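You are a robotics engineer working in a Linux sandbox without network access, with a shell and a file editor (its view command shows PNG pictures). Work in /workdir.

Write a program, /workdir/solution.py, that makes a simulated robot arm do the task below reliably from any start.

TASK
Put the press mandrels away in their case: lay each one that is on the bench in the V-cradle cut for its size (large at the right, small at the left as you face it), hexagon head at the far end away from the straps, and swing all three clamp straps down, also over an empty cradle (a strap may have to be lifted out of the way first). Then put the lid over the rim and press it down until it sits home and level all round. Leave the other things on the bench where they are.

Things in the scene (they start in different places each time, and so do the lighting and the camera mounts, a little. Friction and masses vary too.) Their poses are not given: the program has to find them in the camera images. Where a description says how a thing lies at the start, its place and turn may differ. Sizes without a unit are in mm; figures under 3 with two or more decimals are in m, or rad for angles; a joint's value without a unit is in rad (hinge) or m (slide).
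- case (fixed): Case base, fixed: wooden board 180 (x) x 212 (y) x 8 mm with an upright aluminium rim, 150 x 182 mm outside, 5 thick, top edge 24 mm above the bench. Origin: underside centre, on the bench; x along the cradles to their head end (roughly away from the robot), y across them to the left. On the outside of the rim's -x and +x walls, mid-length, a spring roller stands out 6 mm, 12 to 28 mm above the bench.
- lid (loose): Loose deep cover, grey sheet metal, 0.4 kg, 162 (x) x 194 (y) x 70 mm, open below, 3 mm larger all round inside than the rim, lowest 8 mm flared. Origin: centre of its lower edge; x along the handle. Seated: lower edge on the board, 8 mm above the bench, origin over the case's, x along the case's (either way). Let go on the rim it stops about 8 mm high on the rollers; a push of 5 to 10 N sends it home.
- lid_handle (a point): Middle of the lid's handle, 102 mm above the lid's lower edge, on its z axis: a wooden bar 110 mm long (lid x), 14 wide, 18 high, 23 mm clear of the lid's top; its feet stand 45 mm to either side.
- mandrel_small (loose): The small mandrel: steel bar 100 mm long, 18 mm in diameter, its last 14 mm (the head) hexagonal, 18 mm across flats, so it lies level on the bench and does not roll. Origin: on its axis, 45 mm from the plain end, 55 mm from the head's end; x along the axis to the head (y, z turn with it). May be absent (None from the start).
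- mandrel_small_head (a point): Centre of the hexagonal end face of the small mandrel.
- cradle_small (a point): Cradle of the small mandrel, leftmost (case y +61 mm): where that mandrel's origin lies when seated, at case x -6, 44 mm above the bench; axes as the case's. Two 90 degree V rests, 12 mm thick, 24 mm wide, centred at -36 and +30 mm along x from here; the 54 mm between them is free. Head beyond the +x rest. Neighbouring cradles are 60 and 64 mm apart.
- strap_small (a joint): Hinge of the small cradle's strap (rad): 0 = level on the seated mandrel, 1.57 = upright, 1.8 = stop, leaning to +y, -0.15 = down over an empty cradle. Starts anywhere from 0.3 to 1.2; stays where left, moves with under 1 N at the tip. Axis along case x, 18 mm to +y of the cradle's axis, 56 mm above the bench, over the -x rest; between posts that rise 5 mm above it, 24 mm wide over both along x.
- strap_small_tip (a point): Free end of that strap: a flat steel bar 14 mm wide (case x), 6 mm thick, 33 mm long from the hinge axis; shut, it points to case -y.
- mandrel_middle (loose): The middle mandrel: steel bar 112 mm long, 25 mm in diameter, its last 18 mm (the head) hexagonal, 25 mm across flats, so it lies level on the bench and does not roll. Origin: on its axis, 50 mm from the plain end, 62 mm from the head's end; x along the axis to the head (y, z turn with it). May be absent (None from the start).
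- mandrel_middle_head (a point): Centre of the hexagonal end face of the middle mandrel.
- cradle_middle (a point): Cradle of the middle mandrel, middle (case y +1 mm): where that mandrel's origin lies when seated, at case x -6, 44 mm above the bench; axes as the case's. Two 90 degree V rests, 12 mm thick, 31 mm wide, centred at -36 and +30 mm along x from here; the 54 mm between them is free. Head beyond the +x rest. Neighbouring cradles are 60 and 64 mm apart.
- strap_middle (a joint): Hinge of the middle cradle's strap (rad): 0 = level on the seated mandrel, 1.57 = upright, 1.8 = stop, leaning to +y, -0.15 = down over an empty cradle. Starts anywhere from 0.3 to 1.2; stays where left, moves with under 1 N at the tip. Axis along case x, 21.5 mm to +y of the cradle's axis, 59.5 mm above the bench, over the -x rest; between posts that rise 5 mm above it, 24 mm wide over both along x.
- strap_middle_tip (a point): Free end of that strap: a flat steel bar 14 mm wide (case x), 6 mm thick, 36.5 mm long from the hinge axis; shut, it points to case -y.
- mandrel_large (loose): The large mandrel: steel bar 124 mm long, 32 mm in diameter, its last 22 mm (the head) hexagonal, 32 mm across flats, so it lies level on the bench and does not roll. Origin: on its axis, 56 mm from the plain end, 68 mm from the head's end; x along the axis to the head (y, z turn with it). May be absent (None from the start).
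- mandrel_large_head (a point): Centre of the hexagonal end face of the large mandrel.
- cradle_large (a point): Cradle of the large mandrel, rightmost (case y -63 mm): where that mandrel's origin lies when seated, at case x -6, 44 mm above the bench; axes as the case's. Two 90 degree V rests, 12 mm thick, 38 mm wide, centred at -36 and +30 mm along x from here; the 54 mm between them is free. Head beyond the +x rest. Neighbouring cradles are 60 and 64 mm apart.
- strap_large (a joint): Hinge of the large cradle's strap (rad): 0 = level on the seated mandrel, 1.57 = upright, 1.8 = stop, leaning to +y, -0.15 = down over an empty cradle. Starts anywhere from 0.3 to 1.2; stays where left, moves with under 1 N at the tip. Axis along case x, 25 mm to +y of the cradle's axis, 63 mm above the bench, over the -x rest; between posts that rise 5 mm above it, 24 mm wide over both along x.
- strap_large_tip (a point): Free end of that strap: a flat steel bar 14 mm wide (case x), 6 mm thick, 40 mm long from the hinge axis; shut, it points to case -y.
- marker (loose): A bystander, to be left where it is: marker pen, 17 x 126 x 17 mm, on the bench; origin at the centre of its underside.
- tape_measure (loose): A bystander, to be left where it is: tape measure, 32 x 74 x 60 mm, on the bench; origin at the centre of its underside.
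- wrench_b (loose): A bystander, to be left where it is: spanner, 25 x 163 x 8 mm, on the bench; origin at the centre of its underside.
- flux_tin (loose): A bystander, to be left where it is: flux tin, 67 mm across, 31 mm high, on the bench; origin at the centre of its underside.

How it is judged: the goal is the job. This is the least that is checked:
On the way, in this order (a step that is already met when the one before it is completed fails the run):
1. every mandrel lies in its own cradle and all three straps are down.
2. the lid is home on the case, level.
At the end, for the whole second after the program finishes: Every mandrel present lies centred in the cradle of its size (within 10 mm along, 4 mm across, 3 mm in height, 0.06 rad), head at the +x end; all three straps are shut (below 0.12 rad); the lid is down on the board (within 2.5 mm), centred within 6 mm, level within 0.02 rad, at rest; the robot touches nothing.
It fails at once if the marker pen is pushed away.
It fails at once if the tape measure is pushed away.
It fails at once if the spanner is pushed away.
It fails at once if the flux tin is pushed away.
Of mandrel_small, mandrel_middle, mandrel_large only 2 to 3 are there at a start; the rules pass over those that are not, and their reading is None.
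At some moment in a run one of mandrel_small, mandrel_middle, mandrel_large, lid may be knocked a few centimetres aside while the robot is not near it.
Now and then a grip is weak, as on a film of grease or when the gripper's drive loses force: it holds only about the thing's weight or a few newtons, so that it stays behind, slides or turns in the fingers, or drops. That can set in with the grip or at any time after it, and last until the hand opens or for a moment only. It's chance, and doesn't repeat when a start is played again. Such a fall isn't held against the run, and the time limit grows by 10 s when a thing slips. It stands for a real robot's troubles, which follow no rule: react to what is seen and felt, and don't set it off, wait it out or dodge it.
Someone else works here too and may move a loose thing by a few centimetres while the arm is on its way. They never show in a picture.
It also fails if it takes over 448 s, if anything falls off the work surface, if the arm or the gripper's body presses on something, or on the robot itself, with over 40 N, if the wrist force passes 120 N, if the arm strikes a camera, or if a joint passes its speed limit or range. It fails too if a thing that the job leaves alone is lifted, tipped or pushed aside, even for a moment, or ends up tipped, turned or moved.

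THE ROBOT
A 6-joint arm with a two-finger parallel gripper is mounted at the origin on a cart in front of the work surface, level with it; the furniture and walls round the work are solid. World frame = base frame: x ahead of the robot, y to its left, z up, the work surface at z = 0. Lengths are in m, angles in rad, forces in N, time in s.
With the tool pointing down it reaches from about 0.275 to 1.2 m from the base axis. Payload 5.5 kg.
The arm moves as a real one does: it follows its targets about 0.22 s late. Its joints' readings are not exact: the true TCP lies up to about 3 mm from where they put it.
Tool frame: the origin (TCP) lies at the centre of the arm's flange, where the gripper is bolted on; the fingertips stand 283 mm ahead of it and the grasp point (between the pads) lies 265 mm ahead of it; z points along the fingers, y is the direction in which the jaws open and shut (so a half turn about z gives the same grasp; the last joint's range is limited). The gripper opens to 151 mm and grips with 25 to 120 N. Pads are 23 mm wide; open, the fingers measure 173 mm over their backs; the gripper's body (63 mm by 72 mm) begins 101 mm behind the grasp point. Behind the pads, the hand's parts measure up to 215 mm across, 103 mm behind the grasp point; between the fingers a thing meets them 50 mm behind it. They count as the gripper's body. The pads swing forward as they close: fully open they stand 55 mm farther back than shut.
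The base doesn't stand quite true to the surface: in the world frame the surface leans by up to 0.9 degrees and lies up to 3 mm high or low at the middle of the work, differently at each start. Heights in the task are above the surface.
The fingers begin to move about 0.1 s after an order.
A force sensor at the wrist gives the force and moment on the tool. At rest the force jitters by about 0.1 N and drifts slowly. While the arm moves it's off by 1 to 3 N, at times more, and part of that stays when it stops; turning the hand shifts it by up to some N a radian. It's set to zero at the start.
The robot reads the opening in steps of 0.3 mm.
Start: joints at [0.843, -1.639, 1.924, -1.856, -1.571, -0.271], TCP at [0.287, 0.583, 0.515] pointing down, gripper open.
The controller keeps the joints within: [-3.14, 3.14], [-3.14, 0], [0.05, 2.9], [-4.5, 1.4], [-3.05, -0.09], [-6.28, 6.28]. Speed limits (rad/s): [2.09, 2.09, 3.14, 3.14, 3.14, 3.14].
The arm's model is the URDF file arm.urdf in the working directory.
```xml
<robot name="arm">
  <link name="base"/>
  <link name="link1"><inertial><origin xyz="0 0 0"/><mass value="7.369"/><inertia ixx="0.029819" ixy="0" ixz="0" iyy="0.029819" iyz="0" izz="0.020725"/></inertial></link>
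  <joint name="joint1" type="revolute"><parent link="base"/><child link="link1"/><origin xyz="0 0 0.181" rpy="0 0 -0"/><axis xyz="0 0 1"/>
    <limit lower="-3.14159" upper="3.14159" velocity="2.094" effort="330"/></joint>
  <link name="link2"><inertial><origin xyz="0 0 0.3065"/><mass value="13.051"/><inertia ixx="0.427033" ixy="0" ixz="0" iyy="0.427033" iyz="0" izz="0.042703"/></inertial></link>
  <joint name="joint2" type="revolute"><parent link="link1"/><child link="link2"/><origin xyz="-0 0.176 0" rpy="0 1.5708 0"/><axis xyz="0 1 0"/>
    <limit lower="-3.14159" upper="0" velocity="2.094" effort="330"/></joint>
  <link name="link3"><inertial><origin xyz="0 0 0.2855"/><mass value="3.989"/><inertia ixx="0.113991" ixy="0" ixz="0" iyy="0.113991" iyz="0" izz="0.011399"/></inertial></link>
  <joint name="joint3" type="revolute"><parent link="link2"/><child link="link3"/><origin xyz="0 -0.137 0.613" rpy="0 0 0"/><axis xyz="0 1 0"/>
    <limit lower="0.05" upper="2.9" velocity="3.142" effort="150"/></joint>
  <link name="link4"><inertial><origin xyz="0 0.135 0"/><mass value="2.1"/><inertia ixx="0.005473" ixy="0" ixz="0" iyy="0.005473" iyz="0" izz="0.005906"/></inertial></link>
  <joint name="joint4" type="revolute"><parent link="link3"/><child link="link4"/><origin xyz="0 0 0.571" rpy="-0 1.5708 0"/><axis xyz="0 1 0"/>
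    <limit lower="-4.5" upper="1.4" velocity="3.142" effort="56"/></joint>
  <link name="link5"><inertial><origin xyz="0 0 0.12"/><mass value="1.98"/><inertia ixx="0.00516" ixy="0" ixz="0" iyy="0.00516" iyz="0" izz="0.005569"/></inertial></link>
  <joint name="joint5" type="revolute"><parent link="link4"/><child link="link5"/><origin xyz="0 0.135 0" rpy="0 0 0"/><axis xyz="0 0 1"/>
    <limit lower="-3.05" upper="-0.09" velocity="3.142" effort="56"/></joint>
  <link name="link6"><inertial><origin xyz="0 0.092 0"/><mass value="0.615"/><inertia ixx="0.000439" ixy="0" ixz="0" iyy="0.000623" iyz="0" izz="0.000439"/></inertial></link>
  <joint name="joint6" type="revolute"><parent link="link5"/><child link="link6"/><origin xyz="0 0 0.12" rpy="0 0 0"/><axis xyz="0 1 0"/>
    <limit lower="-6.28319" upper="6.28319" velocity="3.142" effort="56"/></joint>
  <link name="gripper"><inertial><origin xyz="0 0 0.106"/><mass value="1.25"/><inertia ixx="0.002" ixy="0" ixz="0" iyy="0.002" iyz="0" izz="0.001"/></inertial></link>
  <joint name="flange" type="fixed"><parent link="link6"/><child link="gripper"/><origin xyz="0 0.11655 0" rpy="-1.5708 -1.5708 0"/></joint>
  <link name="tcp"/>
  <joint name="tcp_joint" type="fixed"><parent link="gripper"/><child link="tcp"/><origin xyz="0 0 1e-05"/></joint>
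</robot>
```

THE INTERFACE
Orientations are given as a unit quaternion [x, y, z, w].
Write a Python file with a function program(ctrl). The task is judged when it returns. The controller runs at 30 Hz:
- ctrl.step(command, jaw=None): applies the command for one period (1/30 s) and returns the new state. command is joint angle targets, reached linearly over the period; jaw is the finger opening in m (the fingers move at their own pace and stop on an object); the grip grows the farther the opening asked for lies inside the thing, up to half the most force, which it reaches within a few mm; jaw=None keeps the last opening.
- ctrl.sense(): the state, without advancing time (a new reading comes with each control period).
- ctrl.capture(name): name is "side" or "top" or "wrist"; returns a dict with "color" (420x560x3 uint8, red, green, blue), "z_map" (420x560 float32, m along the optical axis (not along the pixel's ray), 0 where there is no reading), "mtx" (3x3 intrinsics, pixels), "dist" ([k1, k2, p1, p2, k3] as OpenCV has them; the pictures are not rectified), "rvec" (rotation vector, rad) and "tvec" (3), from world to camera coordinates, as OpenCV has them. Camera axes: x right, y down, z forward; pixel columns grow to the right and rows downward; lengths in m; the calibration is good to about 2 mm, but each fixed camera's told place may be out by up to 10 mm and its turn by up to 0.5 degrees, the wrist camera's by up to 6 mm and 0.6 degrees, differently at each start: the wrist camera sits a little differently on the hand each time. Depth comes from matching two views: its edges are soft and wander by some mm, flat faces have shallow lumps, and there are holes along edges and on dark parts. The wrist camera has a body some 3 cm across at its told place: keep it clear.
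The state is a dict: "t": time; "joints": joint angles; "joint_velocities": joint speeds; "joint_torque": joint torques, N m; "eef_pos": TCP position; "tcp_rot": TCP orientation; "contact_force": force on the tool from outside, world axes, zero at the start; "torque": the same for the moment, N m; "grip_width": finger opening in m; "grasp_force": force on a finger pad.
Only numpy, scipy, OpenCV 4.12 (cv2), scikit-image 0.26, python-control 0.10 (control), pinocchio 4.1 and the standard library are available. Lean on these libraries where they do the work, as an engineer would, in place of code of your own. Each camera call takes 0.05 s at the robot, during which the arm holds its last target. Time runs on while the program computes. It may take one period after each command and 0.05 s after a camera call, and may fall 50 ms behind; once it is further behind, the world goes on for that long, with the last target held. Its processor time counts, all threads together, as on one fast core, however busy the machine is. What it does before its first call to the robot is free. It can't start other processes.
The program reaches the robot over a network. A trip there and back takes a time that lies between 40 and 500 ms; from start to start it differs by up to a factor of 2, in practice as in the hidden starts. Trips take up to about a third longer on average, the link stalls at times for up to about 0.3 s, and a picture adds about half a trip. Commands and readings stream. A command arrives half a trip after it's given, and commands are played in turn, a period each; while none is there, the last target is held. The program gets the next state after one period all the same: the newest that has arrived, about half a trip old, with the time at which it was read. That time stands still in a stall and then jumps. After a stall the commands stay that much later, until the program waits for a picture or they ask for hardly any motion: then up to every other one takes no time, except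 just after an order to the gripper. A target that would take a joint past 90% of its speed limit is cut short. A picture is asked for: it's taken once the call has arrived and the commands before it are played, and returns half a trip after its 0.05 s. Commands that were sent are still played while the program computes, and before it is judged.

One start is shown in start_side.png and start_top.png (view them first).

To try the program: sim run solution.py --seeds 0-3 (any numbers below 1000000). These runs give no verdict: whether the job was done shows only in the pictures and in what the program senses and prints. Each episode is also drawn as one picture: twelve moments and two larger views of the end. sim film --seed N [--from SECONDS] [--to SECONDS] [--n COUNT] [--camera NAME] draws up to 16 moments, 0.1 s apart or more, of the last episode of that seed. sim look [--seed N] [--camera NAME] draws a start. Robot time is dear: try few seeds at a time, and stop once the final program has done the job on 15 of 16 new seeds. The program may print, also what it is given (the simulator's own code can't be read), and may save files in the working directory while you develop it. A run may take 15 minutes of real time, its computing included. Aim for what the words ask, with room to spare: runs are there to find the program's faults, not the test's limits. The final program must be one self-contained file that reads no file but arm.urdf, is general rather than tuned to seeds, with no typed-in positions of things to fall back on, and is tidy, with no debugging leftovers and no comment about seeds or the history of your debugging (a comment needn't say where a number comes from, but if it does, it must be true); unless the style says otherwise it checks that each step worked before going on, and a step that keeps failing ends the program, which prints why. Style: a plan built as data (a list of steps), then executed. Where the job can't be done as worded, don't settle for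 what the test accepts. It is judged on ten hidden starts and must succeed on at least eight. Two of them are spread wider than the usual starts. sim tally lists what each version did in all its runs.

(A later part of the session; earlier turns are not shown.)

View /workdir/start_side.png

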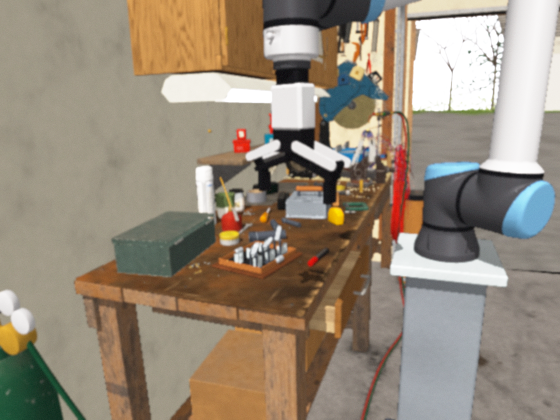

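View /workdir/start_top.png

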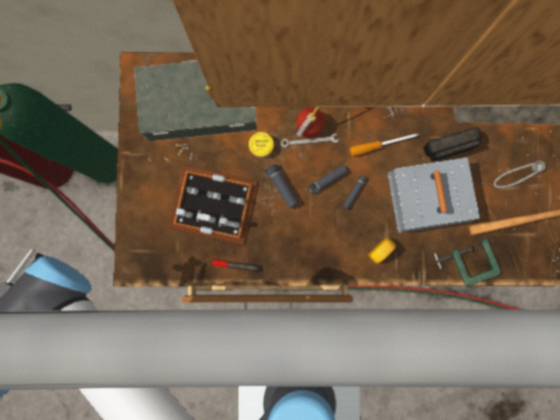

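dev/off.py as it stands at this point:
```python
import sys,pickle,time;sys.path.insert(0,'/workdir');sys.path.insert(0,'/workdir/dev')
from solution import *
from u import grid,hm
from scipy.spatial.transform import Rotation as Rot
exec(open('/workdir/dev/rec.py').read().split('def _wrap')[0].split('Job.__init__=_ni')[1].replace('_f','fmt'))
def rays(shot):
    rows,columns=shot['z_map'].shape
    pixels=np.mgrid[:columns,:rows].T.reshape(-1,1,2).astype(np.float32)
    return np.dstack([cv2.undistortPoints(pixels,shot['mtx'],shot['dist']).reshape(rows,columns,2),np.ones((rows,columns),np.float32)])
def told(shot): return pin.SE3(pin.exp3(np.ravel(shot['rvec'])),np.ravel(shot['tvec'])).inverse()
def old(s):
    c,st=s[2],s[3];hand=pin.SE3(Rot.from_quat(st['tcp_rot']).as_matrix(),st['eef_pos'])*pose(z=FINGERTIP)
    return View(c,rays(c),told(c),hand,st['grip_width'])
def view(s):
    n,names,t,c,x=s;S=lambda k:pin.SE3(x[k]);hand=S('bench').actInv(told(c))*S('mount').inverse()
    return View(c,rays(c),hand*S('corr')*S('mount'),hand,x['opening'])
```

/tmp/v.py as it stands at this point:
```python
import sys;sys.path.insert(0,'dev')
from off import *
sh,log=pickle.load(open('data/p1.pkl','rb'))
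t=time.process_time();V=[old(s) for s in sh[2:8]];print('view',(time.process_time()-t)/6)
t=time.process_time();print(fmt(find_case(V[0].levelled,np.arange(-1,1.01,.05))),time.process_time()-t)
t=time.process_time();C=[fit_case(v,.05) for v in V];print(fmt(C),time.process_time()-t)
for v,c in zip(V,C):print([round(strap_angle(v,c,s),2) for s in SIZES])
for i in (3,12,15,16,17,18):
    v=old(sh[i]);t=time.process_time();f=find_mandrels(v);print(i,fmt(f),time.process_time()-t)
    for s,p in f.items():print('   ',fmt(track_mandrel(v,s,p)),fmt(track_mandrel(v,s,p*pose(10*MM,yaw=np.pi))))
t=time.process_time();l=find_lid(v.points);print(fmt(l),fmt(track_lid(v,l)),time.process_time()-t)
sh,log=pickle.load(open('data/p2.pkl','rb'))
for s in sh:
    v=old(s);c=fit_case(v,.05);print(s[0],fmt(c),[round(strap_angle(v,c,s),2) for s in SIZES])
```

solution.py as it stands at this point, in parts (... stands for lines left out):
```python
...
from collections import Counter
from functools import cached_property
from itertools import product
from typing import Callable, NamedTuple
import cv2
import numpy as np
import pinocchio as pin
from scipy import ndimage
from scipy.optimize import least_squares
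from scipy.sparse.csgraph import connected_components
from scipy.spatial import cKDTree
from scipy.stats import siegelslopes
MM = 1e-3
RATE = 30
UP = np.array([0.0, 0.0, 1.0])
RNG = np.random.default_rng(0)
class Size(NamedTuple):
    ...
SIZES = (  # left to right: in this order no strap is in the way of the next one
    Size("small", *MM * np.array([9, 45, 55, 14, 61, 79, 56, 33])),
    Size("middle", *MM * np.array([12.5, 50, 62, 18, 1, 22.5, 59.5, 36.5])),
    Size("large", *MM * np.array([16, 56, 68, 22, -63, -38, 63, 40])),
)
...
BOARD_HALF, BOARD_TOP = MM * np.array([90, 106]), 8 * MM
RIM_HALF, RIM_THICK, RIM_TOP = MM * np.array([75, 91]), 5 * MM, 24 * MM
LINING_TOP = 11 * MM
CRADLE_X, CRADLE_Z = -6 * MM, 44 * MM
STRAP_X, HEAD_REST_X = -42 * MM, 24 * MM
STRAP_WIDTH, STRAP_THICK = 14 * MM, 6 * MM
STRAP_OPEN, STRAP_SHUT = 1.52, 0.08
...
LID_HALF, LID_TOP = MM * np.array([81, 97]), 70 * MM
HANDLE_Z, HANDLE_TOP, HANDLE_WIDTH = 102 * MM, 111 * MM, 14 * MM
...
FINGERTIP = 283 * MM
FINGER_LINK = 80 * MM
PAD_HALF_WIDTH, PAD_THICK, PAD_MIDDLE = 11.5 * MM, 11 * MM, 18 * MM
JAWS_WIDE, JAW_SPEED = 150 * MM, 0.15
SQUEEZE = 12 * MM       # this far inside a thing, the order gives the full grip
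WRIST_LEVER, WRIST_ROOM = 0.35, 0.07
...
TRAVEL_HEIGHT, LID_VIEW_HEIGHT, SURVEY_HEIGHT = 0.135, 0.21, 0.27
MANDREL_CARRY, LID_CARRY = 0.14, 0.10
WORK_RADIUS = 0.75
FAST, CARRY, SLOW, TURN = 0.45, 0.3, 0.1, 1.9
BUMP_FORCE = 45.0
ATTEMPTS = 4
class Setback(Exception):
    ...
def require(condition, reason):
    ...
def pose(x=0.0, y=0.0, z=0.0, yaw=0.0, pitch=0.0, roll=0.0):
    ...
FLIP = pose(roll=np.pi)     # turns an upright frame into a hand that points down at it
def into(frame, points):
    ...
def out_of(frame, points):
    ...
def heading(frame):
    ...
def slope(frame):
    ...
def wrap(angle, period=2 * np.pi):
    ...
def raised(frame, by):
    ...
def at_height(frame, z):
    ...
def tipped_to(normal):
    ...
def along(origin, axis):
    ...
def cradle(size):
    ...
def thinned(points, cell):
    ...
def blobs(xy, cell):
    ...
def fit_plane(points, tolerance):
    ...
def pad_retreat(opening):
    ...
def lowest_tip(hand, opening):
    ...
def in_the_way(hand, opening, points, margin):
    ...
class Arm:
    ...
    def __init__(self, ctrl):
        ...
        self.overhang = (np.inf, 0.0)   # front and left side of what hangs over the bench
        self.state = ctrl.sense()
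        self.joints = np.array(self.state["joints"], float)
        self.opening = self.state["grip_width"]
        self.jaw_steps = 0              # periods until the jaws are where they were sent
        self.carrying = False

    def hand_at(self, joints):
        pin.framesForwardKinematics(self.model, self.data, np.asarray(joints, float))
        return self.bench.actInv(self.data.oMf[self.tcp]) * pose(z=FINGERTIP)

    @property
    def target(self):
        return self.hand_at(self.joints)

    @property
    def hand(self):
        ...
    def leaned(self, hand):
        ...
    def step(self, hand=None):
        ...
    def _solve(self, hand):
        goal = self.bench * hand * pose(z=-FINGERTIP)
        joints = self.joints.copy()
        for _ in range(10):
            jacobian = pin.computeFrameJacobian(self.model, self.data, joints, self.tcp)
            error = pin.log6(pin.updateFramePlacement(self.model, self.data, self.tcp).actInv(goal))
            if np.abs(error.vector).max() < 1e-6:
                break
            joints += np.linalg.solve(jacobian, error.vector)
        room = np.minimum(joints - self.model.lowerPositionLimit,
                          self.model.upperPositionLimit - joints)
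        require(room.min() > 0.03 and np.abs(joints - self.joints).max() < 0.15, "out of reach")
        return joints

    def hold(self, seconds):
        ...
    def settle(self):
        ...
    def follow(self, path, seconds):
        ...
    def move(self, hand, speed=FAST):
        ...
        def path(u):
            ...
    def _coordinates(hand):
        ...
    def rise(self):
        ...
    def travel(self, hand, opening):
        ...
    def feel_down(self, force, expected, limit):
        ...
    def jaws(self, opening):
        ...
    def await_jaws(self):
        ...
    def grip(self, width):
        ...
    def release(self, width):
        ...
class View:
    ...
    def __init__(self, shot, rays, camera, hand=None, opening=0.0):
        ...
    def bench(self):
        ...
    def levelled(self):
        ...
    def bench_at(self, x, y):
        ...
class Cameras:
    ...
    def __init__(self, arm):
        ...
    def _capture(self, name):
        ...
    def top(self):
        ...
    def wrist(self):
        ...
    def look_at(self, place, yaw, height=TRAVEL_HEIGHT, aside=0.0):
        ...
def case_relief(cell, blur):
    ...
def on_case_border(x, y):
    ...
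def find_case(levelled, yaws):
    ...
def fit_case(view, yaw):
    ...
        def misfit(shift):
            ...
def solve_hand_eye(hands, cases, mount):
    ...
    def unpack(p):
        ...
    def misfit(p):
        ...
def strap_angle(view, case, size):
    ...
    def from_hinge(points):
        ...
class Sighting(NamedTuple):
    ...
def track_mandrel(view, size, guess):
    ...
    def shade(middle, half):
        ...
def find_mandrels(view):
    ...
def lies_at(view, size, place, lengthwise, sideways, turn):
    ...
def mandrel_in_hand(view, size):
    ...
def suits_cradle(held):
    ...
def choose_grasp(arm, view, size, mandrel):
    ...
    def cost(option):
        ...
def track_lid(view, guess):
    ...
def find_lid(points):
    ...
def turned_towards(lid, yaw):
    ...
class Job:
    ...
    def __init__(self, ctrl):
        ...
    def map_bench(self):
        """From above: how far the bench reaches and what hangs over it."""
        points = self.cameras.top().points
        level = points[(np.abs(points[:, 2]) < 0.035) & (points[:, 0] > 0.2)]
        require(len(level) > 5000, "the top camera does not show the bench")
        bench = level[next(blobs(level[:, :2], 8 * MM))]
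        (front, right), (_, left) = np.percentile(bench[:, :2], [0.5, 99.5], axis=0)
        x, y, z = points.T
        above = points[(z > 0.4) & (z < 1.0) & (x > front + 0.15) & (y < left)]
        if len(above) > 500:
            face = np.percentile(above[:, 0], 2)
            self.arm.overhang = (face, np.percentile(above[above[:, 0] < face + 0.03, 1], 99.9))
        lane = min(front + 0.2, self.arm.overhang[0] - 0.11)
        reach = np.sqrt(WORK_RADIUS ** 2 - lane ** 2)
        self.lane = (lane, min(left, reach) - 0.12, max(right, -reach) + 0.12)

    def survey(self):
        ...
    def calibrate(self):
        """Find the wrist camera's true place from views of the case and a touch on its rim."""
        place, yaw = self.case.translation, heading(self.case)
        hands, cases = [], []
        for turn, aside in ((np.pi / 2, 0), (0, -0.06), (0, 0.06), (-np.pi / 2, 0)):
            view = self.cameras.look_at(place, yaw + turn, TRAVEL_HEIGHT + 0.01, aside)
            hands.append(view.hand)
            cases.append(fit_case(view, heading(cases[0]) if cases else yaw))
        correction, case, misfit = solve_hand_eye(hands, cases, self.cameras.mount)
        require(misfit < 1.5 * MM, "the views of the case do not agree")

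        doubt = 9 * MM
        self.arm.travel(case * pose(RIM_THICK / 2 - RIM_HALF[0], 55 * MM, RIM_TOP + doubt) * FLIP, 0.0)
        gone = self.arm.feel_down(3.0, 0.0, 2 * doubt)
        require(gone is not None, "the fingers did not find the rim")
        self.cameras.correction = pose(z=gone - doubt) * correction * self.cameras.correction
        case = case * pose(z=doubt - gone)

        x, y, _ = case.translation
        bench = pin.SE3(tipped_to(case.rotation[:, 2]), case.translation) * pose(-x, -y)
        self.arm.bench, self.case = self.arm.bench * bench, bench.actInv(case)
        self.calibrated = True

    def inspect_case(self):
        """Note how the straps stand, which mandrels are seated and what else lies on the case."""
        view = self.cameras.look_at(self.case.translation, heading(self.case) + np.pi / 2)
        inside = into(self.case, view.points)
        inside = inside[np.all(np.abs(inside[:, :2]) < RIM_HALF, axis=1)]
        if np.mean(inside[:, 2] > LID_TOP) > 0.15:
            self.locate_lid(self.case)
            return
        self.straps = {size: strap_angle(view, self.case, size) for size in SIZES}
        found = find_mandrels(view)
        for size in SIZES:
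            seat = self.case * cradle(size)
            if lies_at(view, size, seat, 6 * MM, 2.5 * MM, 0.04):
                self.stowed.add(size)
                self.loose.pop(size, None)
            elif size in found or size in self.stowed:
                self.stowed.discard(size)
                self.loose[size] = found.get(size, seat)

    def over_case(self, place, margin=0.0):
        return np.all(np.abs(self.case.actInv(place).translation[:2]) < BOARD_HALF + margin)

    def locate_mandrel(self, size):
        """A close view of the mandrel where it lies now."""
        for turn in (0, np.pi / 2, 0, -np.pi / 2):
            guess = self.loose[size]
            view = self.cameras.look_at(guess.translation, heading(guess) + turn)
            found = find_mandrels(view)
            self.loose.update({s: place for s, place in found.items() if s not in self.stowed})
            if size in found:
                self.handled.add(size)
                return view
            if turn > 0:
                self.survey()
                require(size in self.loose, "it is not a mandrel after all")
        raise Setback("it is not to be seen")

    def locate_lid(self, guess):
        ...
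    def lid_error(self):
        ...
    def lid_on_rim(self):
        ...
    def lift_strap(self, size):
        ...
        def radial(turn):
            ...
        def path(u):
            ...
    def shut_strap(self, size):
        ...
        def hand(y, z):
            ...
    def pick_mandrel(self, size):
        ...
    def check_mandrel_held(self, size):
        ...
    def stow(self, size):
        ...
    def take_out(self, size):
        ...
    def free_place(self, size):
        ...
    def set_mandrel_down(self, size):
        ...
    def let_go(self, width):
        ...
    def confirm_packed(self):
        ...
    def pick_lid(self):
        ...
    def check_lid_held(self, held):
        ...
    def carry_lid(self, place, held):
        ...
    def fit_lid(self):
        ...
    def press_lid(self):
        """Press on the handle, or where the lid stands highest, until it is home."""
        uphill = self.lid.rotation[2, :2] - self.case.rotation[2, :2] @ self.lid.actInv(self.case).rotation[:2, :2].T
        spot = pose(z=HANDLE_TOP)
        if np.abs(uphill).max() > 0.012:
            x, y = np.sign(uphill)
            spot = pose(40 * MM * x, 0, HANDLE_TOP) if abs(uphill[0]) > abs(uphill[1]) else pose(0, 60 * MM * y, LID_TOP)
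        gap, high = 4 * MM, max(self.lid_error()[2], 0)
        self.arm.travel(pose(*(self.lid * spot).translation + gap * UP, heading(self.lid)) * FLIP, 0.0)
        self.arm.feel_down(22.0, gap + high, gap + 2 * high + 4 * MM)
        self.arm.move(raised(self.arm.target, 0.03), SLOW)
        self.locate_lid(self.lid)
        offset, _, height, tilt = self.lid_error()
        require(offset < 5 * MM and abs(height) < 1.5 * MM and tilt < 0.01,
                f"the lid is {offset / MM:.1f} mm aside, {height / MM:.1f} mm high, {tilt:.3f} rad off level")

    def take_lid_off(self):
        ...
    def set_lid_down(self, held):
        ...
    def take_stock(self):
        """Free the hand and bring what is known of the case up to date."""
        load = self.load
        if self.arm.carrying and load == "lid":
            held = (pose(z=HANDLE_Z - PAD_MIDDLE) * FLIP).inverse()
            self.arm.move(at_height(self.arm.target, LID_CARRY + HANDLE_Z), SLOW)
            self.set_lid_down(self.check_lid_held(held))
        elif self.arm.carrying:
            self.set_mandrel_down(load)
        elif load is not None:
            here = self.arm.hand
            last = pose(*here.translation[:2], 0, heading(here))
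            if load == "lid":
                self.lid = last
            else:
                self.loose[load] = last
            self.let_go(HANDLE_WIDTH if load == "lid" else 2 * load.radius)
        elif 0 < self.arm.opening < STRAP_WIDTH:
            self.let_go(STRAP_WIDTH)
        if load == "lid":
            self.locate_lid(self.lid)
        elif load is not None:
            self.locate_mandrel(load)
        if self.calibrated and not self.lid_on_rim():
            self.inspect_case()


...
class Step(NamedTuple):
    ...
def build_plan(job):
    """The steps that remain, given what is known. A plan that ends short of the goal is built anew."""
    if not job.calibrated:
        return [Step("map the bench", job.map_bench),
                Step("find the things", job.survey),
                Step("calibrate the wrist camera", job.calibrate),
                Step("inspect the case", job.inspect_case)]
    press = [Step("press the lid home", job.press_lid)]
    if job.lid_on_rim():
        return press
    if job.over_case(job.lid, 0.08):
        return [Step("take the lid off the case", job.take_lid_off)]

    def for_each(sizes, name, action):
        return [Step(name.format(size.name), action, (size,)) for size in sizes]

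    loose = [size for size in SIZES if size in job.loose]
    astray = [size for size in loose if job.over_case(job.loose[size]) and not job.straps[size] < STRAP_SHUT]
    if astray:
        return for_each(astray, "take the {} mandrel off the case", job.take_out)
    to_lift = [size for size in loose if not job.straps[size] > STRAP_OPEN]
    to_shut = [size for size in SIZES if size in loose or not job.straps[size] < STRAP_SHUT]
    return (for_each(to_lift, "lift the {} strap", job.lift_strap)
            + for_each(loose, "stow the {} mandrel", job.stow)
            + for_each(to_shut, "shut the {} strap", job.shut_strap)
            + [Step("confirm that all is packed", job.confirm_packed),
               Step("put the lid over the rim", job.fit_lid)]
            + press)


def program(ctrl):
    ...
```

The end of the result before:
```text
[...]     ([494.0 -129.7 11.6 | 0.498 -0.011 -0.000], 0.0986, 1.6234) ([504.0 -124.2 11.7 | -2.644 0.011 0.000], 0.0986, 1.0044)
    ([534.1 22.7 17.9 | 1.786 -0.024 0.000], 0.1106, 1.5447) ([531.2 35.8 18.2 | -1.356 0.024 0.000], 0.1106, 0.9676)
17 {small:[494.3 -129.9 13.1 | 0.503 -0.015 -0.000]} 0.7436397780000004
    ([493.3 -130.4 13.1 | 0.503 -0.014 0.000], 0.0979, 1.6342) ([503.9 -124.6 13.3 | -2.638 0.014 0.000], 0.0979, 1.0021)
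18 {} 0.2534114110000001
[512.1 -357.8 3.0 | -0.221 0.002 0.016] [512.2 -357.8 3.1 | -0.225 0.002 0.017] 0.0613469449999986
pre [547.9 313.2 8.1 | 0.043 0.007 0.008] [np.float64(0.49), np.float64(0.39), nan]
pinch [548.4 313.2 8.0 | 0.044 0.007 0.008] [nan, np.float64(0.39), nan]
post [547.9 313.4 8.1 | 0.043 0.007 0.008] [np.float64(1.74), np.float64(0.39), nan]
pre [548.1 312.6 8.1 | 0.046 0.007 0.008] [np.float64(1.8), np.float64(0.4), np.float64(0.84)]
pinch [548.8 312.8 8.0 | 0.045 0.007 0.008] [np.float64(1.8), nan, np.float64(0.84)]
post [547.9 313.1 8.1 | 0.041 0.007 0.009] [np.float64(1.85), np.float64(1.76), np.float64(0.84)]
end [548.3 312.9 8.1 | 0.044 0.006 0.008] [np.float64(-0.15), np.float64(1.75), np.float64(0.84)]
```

```bash
cd /workdir; python3 - <<'E'
s=open('solution.py').read()
def rep(a,b):
    global s
    assert s.count(a)==1,a
    s=s.replace(a,b)
rep("pose(RIM_THICK / 2 - RIM_HALF[0], 55 * MM, RIM_TOP + doubt)","pose(48 * MM, RIM_HALF[1] - RIM_THICK / 2, RIM_TOP + doubt)")
rep("self.lid.rotation[2, :2] - self.case.rotation[2, :2] @ self.lid.actInv(self.case).rotation[:2, :2].T","self.lid.actInv(self.case).rotation[:2, 2]")
rep("> LID_TOP) > 0.15:","> LID_TOP) > 0.35:")
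rep("if self.calibrated and not self.lid_on_rim():","if self.calibrated and not self.over_case(self.lid, 0.08):")
rep('''    astray = [size for size in loose if job.over_case(job.loose[size]) and not job.straps[size] < STRAP_SHUT]
    if astray:
        return for_each(astray, "take the {} mandrel off the case", job.take_out)
    to_lift = [size for size in loose if not job.straps[size] > STRAP_OPEN]
    to_shut = [size for size in SIZES if size in loose or not job.straps[size] < STRAP_SHUT]
    return (for_each(to_lift, "lift the {} strap", job.lift_strap)
            + for_each(loose, "stow the {} mandrel", job.stow)
            + for_each(to_shut''','''    astray = [size for size in loose if job.over_case(job.loose[size])][:1]
    to_stow = astray or loose
    to_lift = [size for size in to_stow if not job.straps[size] > STRAP_OPEN]
    stowing = (for_each(to_lift, "lift the {} strap", job.lift_strap)
               + for_each(to_stow, "stow the {} mandrel", job.stow))
    if astray and to_lift and not job.near_seat(astray[0]):
        return for_each(astray, "take the {} mandrel off the case", job.take_out)
    if astray:
        return stowing
    to_shut = [size for size in SIZES if size in loose or not job.straps[size] < STRAP_SHUT]
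    return (stowing
            + for_each(to_shut''')
rep('''    def locate_mandrel(self, size):''','''    def near_seat(self, size):
        error = (self.case * cradle(size)).actInv(self.loose[size])
        return np.hypot(*error.translation[1:]) < 5 * MM and abs(error.rotation[0, 0]) > 0.99

    def locate_mandrel(self, size):''')
open('solution.py','w').write(s)
E
cat > dev/run.sh <<'E'
#!/bin/bash
cd /workdir; cat solution.py dev/rec.py > dev/trial.py; sim run dev/trial.py --seeds $1
E
chmod +x dev/run.sh; time dev/run.sh 0
```

```text
seed 0: ran (5.24 s, 0.28 s of it while the program computed)
  peaks (forces smoothed over 0.04 s; joint_speed as a share of its limit): {'wrist_N': 4.62, 'joint_speed': 0.25}
  printed:
       0.0 s  map the bench
                 . map_bench ((0.5189, 0.4215, -0.4215), (0.6290, 0.1402))
       0.0 s  find the things
              setback: out of reach
       1.2 s  take stock
       1.2 s  map the bench
                 . map_bench ((0.5188, 0.4216, -0.4216), (0.6288, 0.1407))
       1.2 s  find the things
              setback: out of reach
       2.0 s  take stock
       2.0 s  map the bench
                 . map_bench ((0.5175, 0.4229, -0.4229), (0.6290, 0.1411))
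       2.0 s  find the things
              setback: out of reach
       2.8 s  take stock
       2.8 s  map the bench
                 . map_bench ((0.5192, 0.4212, -0.4212), (0.6294, 0.1408))
       2.8 s  find the things
              setback: out of reach
    Stopped: could not find the things in 4 attempts (out of reach).
    data/run_20268_112.pkl
seed 0 drawn, picture: /workdir/pics/film_4_0.png
1 run

real	0m34.313s
user	0m0.041s
sys	0m0.017s
```

```bash
cd /workdir; python3 - <<'E'
s=open('solution.py').read()
def rep(a,b):
    global s
    assert s.count(a)==1,a
    s=s.replace(a,b)
rep('''            jacobian = pin.computeFrameJacobian(self.model, self.data, joints, self.tcp)
            error = pin.log6(pin.updateFramePlacement(self.model, self.data, self.tcp).actInv(goal))
            if np.abs(error.vector).max() < 1e-6:
                break
            joints += np.linalg.solve(jacobian, error.vector)
''','''            error = pin.log6(self.flange_at(joints).actInv(goal)).vector
            if np.abs(error).max() < 1e-6:
                break
            jacobian = pin.computeFrameJacobian(self.model, self.data, joints, self.tcp)
            joints += np.linalg.solve(jacobian, error)
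''')
rep('''    def hand_at(self, joints):
        pin.framesForwardKinematics(self.model, self.data, np.asarray(joints, float))
        return self.bench.actInv(self.data.oMf[self.tcp]) * pose(z=FINGERTIP)
''','''    def flange_at(self, joints):
        pin.framesForwardKinematics(self.model, self.data, np.asarray(joints, float))
        return self.data.oMf[self.tcp].copy()

    def hand_at(self, joints):
        return self.bench.actInv(self.flange_at(joints)) * pose(z=FINGERTIP)
''')
rep('''        (front, right), (_, left) = np.percentile(bench[:, :2], [0.5, 99.5], axis=0)
''','''        front = np.percentile(bench[:, 0], 0.2)
        right, left = np.percentile(bench[bench[:, 0] < front + 0.3, 1], [0.2, 99.8])
''')
open('solution.py','w').write(s)
E
cat > /tmp/v.py <<'E'
import sys;sys.path.insert(0,'dev')
from off import *
class C:
    q=np.array([0.843, -1.639, 1.924, -1.856, -1.571, -0.271]);n=0;v=np.zeros(6)
    def sense(s):return dict(t=s.n/30,joints=s.q,joint_velocities=s.q*0,contact_force=np.zeros(3),grip_width=.15,grasp_force=0)
    def step(s,q,j):s.v=np.maximum(s.v,abs(q-s.q)*30);s.q=q.copy();s.n+=1;return s.sense()
c=C();a=Arm(c);a.overhang=(.629,.14)
for p in [(.51,.38,.27,1.57),(.51,-.42,.27,1.57),(.62,0,.01,3.1),(.36,0.1,.01,-3.1),(.36,-0.1,.01,-1.5),(.58,.25,.06,0),(.6,-.4,.09,1),(.36,.45,.05,-2.5)]:
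    a.travel(pose(*p)*FLIP,.04);print(c.n/30,fmt(a.target*FLIP),c.q,c.v);c.v*=0
print(a.feel_down(3,.005,.01))
E
python3 /tmp/v.py && time dev/run.sh 0
```

```text
1.3 [510.0 380.0 270.0 | 1.570 -0.000 0.000] [ 0.3632 -1.6792  1.8925 -1.784  -1.5708 -1.2068] [0.7054 0.1306 0.1111 0.1079 0.0003 1.3628]
4.633333333333334 [510.0 -420.0 270.0 | 1.570 -0.000 -0.000] [-0.9554 -1.6364  1.8538 -1.7881 -1.5708 -2.5254] [0.8901 0.2904 0.2236 0.0783 0.     0.8901]
7.733333333333333 [620.0 0.0 10.0 | 3.099 0.175 -0.007] [-0.3217 -1.5597  2.3617 -2.5391 -1.5157 -3.4171] [0.6502 0.3327 0.453  0.4759 0.0972 0.9122]
10.9 [360.0 100.0 10.0 | -3.100 0.000 -0.000] [-0.2135 -2.0028  2.615  -2.183  -1.5708 -3.3967] [0.1818 0.6942 0.3369 0.6884 0.0929 0.0683]
17.533333333333335 [360.0 -100.0 10.0 | -1.500 0.000 0.000] [-0.7554 -2.0028  2.615  -2.183  -1.5708  0.7446] [0.2268 0.3801 0.4245 0.7784 0.     1.6705]
20.8 [580.0 250.0 60.0 | 0.000 0.000 -0.000] [ 0.1279 -1.5316  2.1564 -2.1955 -1.5708  0.1279] [1.034  0.6448 0.4423 0.7784 0.     0.7672]
24.533333333333335 [600.0 -400.0 90.0 | 1.003 -0.063 -0.099] [-0.8838 -1.4681  2.0481 -2.2255 -1.4801 -1.8804] [0.7804 0.5369 0.6713 0.8681 0.0707 1.4549]
29.466666666666665 [360.0 450.0 50.0 | -2.500 0.000 -0.000] [ 0.5893 -1.614   2.2603 -2.2171 -1.5708 -3.1938] [0.968  0.4047 0.3134 0.4339 0.0726 0.7468]
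None
seed 0: stopped at 448.01 s: out of time (448.01 s, 23.47 s of it while the program computed)
  peaks (forces smoothed over 0.04 s; joint_speed as a share of its limit): {'wrist_N': 29.16, 'joint_speed': 0.71}; upsets: ['mandrel_small knocked at 49.4 s']
  printed:
    Traceback (most recent call last):
      File "/workdir/dev/trial.py", line 1279, in program
        try: _real(r)
             ~~~~~^^^
      File "/workdir/dev/trial.py", line 1224, in program
        step.action(*step.arguments)
        ~~~~~~~~~~~^^^^^^^^^^^^^^^^^
      File "/workdir/dev/trial.py", line 1108, in fit_lid
        gone = self.arm.feel_down(18.0, gap - 6 * MM, gap + 2 * MM)
      File "/workdir/dev/trial.py", line 1270, in w
        r=o(*a,**k);print('             .',name,_f(show(a,r)));return r
      File "/workdir/dev/trial.py", line 348, in feel_down
        self.step(raised(start, -sent))
        ~~~~~~~~~^^^^^^^^^^^^^^^^^^^^^^
      File "/workdir/dev/trial.py", line 242, in step
        self.state = self.ctrl.step(self.joints, self.opening)
                     ~~~~~~~~~~~~~~^^^^^^^^^^^^^^^^^^^^^^^^^^^
      File "/workdir/dev/trial.py", line 1246, in step
        st=s.c.step(q,j);s.log.append((np.array(q),j,st));return st
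    Over: ended
    
    During handling of the above exception, another exception occurred:
    
    Traceback (most recent call last):
      File "/workdir/dev/trial.py", line 1283, in program
        _pk.dump((r.shots,r.log),open(n,'wb'))
        ~~~~~~~~^^^^^^^^^^^^^^^^^^^^^^^^^^^^^^
    OSError: [Errno 27] File too large
       0.0 s  map the bench
                 . map_bench ((0.5167, 0.3620, -0.4237), (0.6290, 0.1402))
       0.0 s  find the things
                 . survey ({middle:[533.7 21.4 17.3 | 1.752 -0.039 0.000], small:[495.8 -132.9 13.3 | 0.509 -0.001 0.000]}, [513.8 -359.5 0.0 | -0.217 0.001 -0.000])
      13.5 s  calibrate the wrist camera
                 . solve_hand_eye ([2.4 -1.3 0.3 | -0.002 0.001 -0.009], [547.8 315.7 8.2 | 0.045 -0.003 0.009], 0.0002)
                 . feel_down (0.0000, 0.0108)
      39.4 s  inspect the case
                 . inspect_case ({small:0.4700, middle:0.3900, large:0.8300}, ())
      42.1 s  lift the small strap
                 . inspect_case ({small:1.5900, middle:0.3900, large:0.8300}, ())
      50.1 s  lift the middle strap
                 . inspect_case ({small:1.6600, middle:1.6800, large:0.8300}, ())
      58.1 s  stow the small mandrel
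                 . choose_grasp ([440.1 -113.4 9.1 | -2.795 -0.000 0.000], [4.0 -0.0 -7.1 | 0.000 -0.000 3.142], 0.0380)
                 . choose_grasp ([429.5 -117.1 9.2 | 0.338 -0.003 -0.000], [4.0 0.0 -7.2 | 0.000 -0.000 3.142], 0.0380)
                 . mandrel_in_hand [-3.8 0.0 -6.4 | 0.000 0.001 3.142]
                 . mandrel_in_hand [-3.9 0.0 -6.3 | 0.000 -0.000 3.142]
                 . feel_down (0.0060, 0.0071)
                 . inspect_case ({small:1.6600, middle:1.6100, large:0.8300}, (small))
      92.1 s  stow the middle mandrel
                 . choose_grasp ([536.4 24.5 12.6 | 1.795 -0.009 -0.000], [4.0 -0.0 -11.1 | 0.000 0.000 3.142], 0.0450)
                 . mandrel_in_hand [-4.6 0.0 -10.1 | 0.000 -0.001 3.142]
                 . mandrel_in_hand [-4.5 0.0 -10.1 | 0.000 -0.001 3.142]
                 . feel_down (0.0060, 0.0069)
                 . inspect_case ({small:1.6500, middle:1.6100, large:0.8200}, (middle, small))
     113.6 s  shut the small strap
                 . feel_down (0.0030, 0.0030)
                 . inspect_case ({small:0.0100, middle:1.6100, large:0.8300}, (middle, small))
     122.3 s  shut the middle strap
                 . feel_down (0.0030, 0.0031)
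                 . inspect_case ({small:0.0100, middle:0.0000, large:0.8300}, (middle, small))
     131.3 s  shut the large strap
                 . feel_down (0.0050, 0.0062)
                 . inspect_case ({small:0.0200, middle:0.0000, large:-0.1400}, (middle, small))
     140.9 s  confirm that all is packed
                 . inspect_case ({small:0.0200, middle:0.0000, large:-0.1500}, (middle, small))
                 . survey ({}, [514.6 -355.1 0.0 | -0.220 0.001 -0.000])
     156.1 s  put the lid over the rim
                 . locate_lid ([515.3 -357.9 1.0 | -0.224 -0.002 -0.002], (0.6744, 0.2691, -0.0070, 0.0022))
                 . check_lid_held [0.4 -0.2 84.8 | -0.003 -0.002 3.141]
                 . check_lid_held [0.3 0.0 84.9 | -0.002 -0.001 3.141]
              setback: the hand is held up on its way down
     204.6 s  take stock
                 . check_lid_held [0.5 -0.0 84.8 | -0.003 -0.001 3.141]
                 . check_lid_held [0.4 -0.2 84.9 | -0.003 -0.002 3.141]
                 . feel_down (0.0090, 0.0098)
                 . locate_lid ([514.4 -357.9 1.0 | -0.224 -0.002 -0.002], (0.6744, 0.2698, -0.0070, 0.0025))
                 . inspect_case ({small:0.0200, middle:0.0000, large:-0.1500}, (middle, small))
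     225.2 s  confirm that all is packed
                 . inspect_case ({small:0.0100, middle:0.0000, large:-0.1500}, (middle, small))
                 . survey ({}, [514.6 -355.4 0.0 | -0.222 0.001 0.000])
     239.5 s  put the lid over the rim
                 . locate_lid ([514.6 -357.7 1.0 | -0.226 -0.001 -0.002], (0.6742, 0.2718, -0.0070, 0.0023))
                 . check_lid_held [0.6 -0.2 84.9 | -0.005 -0.001 -3.142]
                 . check_lid_held [0.7 -0.3 84.8 | -0.003 -0.002 -3.141]
              setback: the hand is held up on its way down
     288.0 s  take stock
                 . check_lid_held [0.9 -0.2 84.9 | -0.003 -0.001 -3.141]
                 . check_lid_held [0.8 -0.1 84.9 | -0.002 -0.001 3.141]
                 . feel_down (0.0090, 0.0098)
                 . locate_lid ([513.8 -357.4 1.0 | -0.229 -0.001 -0.002], (0.6740, 0.2743, -0.0070, 0.0020))
                 . inspect_case ({small:0.0200, middle:-0.0100, large:-0.1400}, (middle, small))
     308.6 s  confirm that all is packed
                 . inspect_case ({small:0.0100, middle:-0.0100, large:-0.1400}, (middle, small))
                 . survey ({}, [513.2 -355.1 0.0 | -0.226 0.001 0.000])
     324.0 s  put the lid over the rim
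                 . locate_lid ([513.9 -357.0 1.0 | -0.227 -0.002 -0.002], (0.6736, 0.2729, -0.0070, 0.0023))
                 . check_lid_held [0.5 -0.3 84.9 | -0.003 -0.001 -3.141]
                 . check_lid_held [0.5 -0.4 84.9 | 0.000 -0.001 3.141]
              setback: the hand is held up on its way down
     372.7 s  take stock
                 . check_lid_held [0.4 -0.0 84.9 | -0.002 -0.002 -3.141]
                 . check_lid_held [0.6 -0.2 84.9 | -0.004 -0.001 -3.141]
                 . feel_down (0.0090, 0.0098)
                 . locate_lid ([513.3 -356.9 1.0 | -0.233 -0.002 -0.002], (0.6735, 0.2788, -0.0070, 0.0027))
                 . inspect_case ({small:0.0100, middle:0.0000, large:-0.1500}, (middle, small))
     393.5 s  confirm that all is packed
                 . inspect_case ({small:0.0200, middle:0.0000, large:-0.1400}, (middle, small))
                 . survey ({}, [512.6 -354.4 0.1 | -0.216 0.001 0.000])
     408.1 s  put the lid over the rim
                 . locate_lid ([513.1 -356.9 1.0 | -0.232 -0.002 -0.002], (0.6735, 0.2771, -0.0070, 0.0024))
                 . check_lid_held [0.7 -0.2 84.8 | -0.003 -0.002 -3.141]
                 . check_lid_held [0.6 -0.2 84.8 | -0.002 -0.001 3.142]
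    data/run_21625_112.pkl
seed 0 drawn, picture: /workdir/pics/film_5_0.png
1 run

real	22m17.153s
user	0m0.050s
sys	0m0.015s
```

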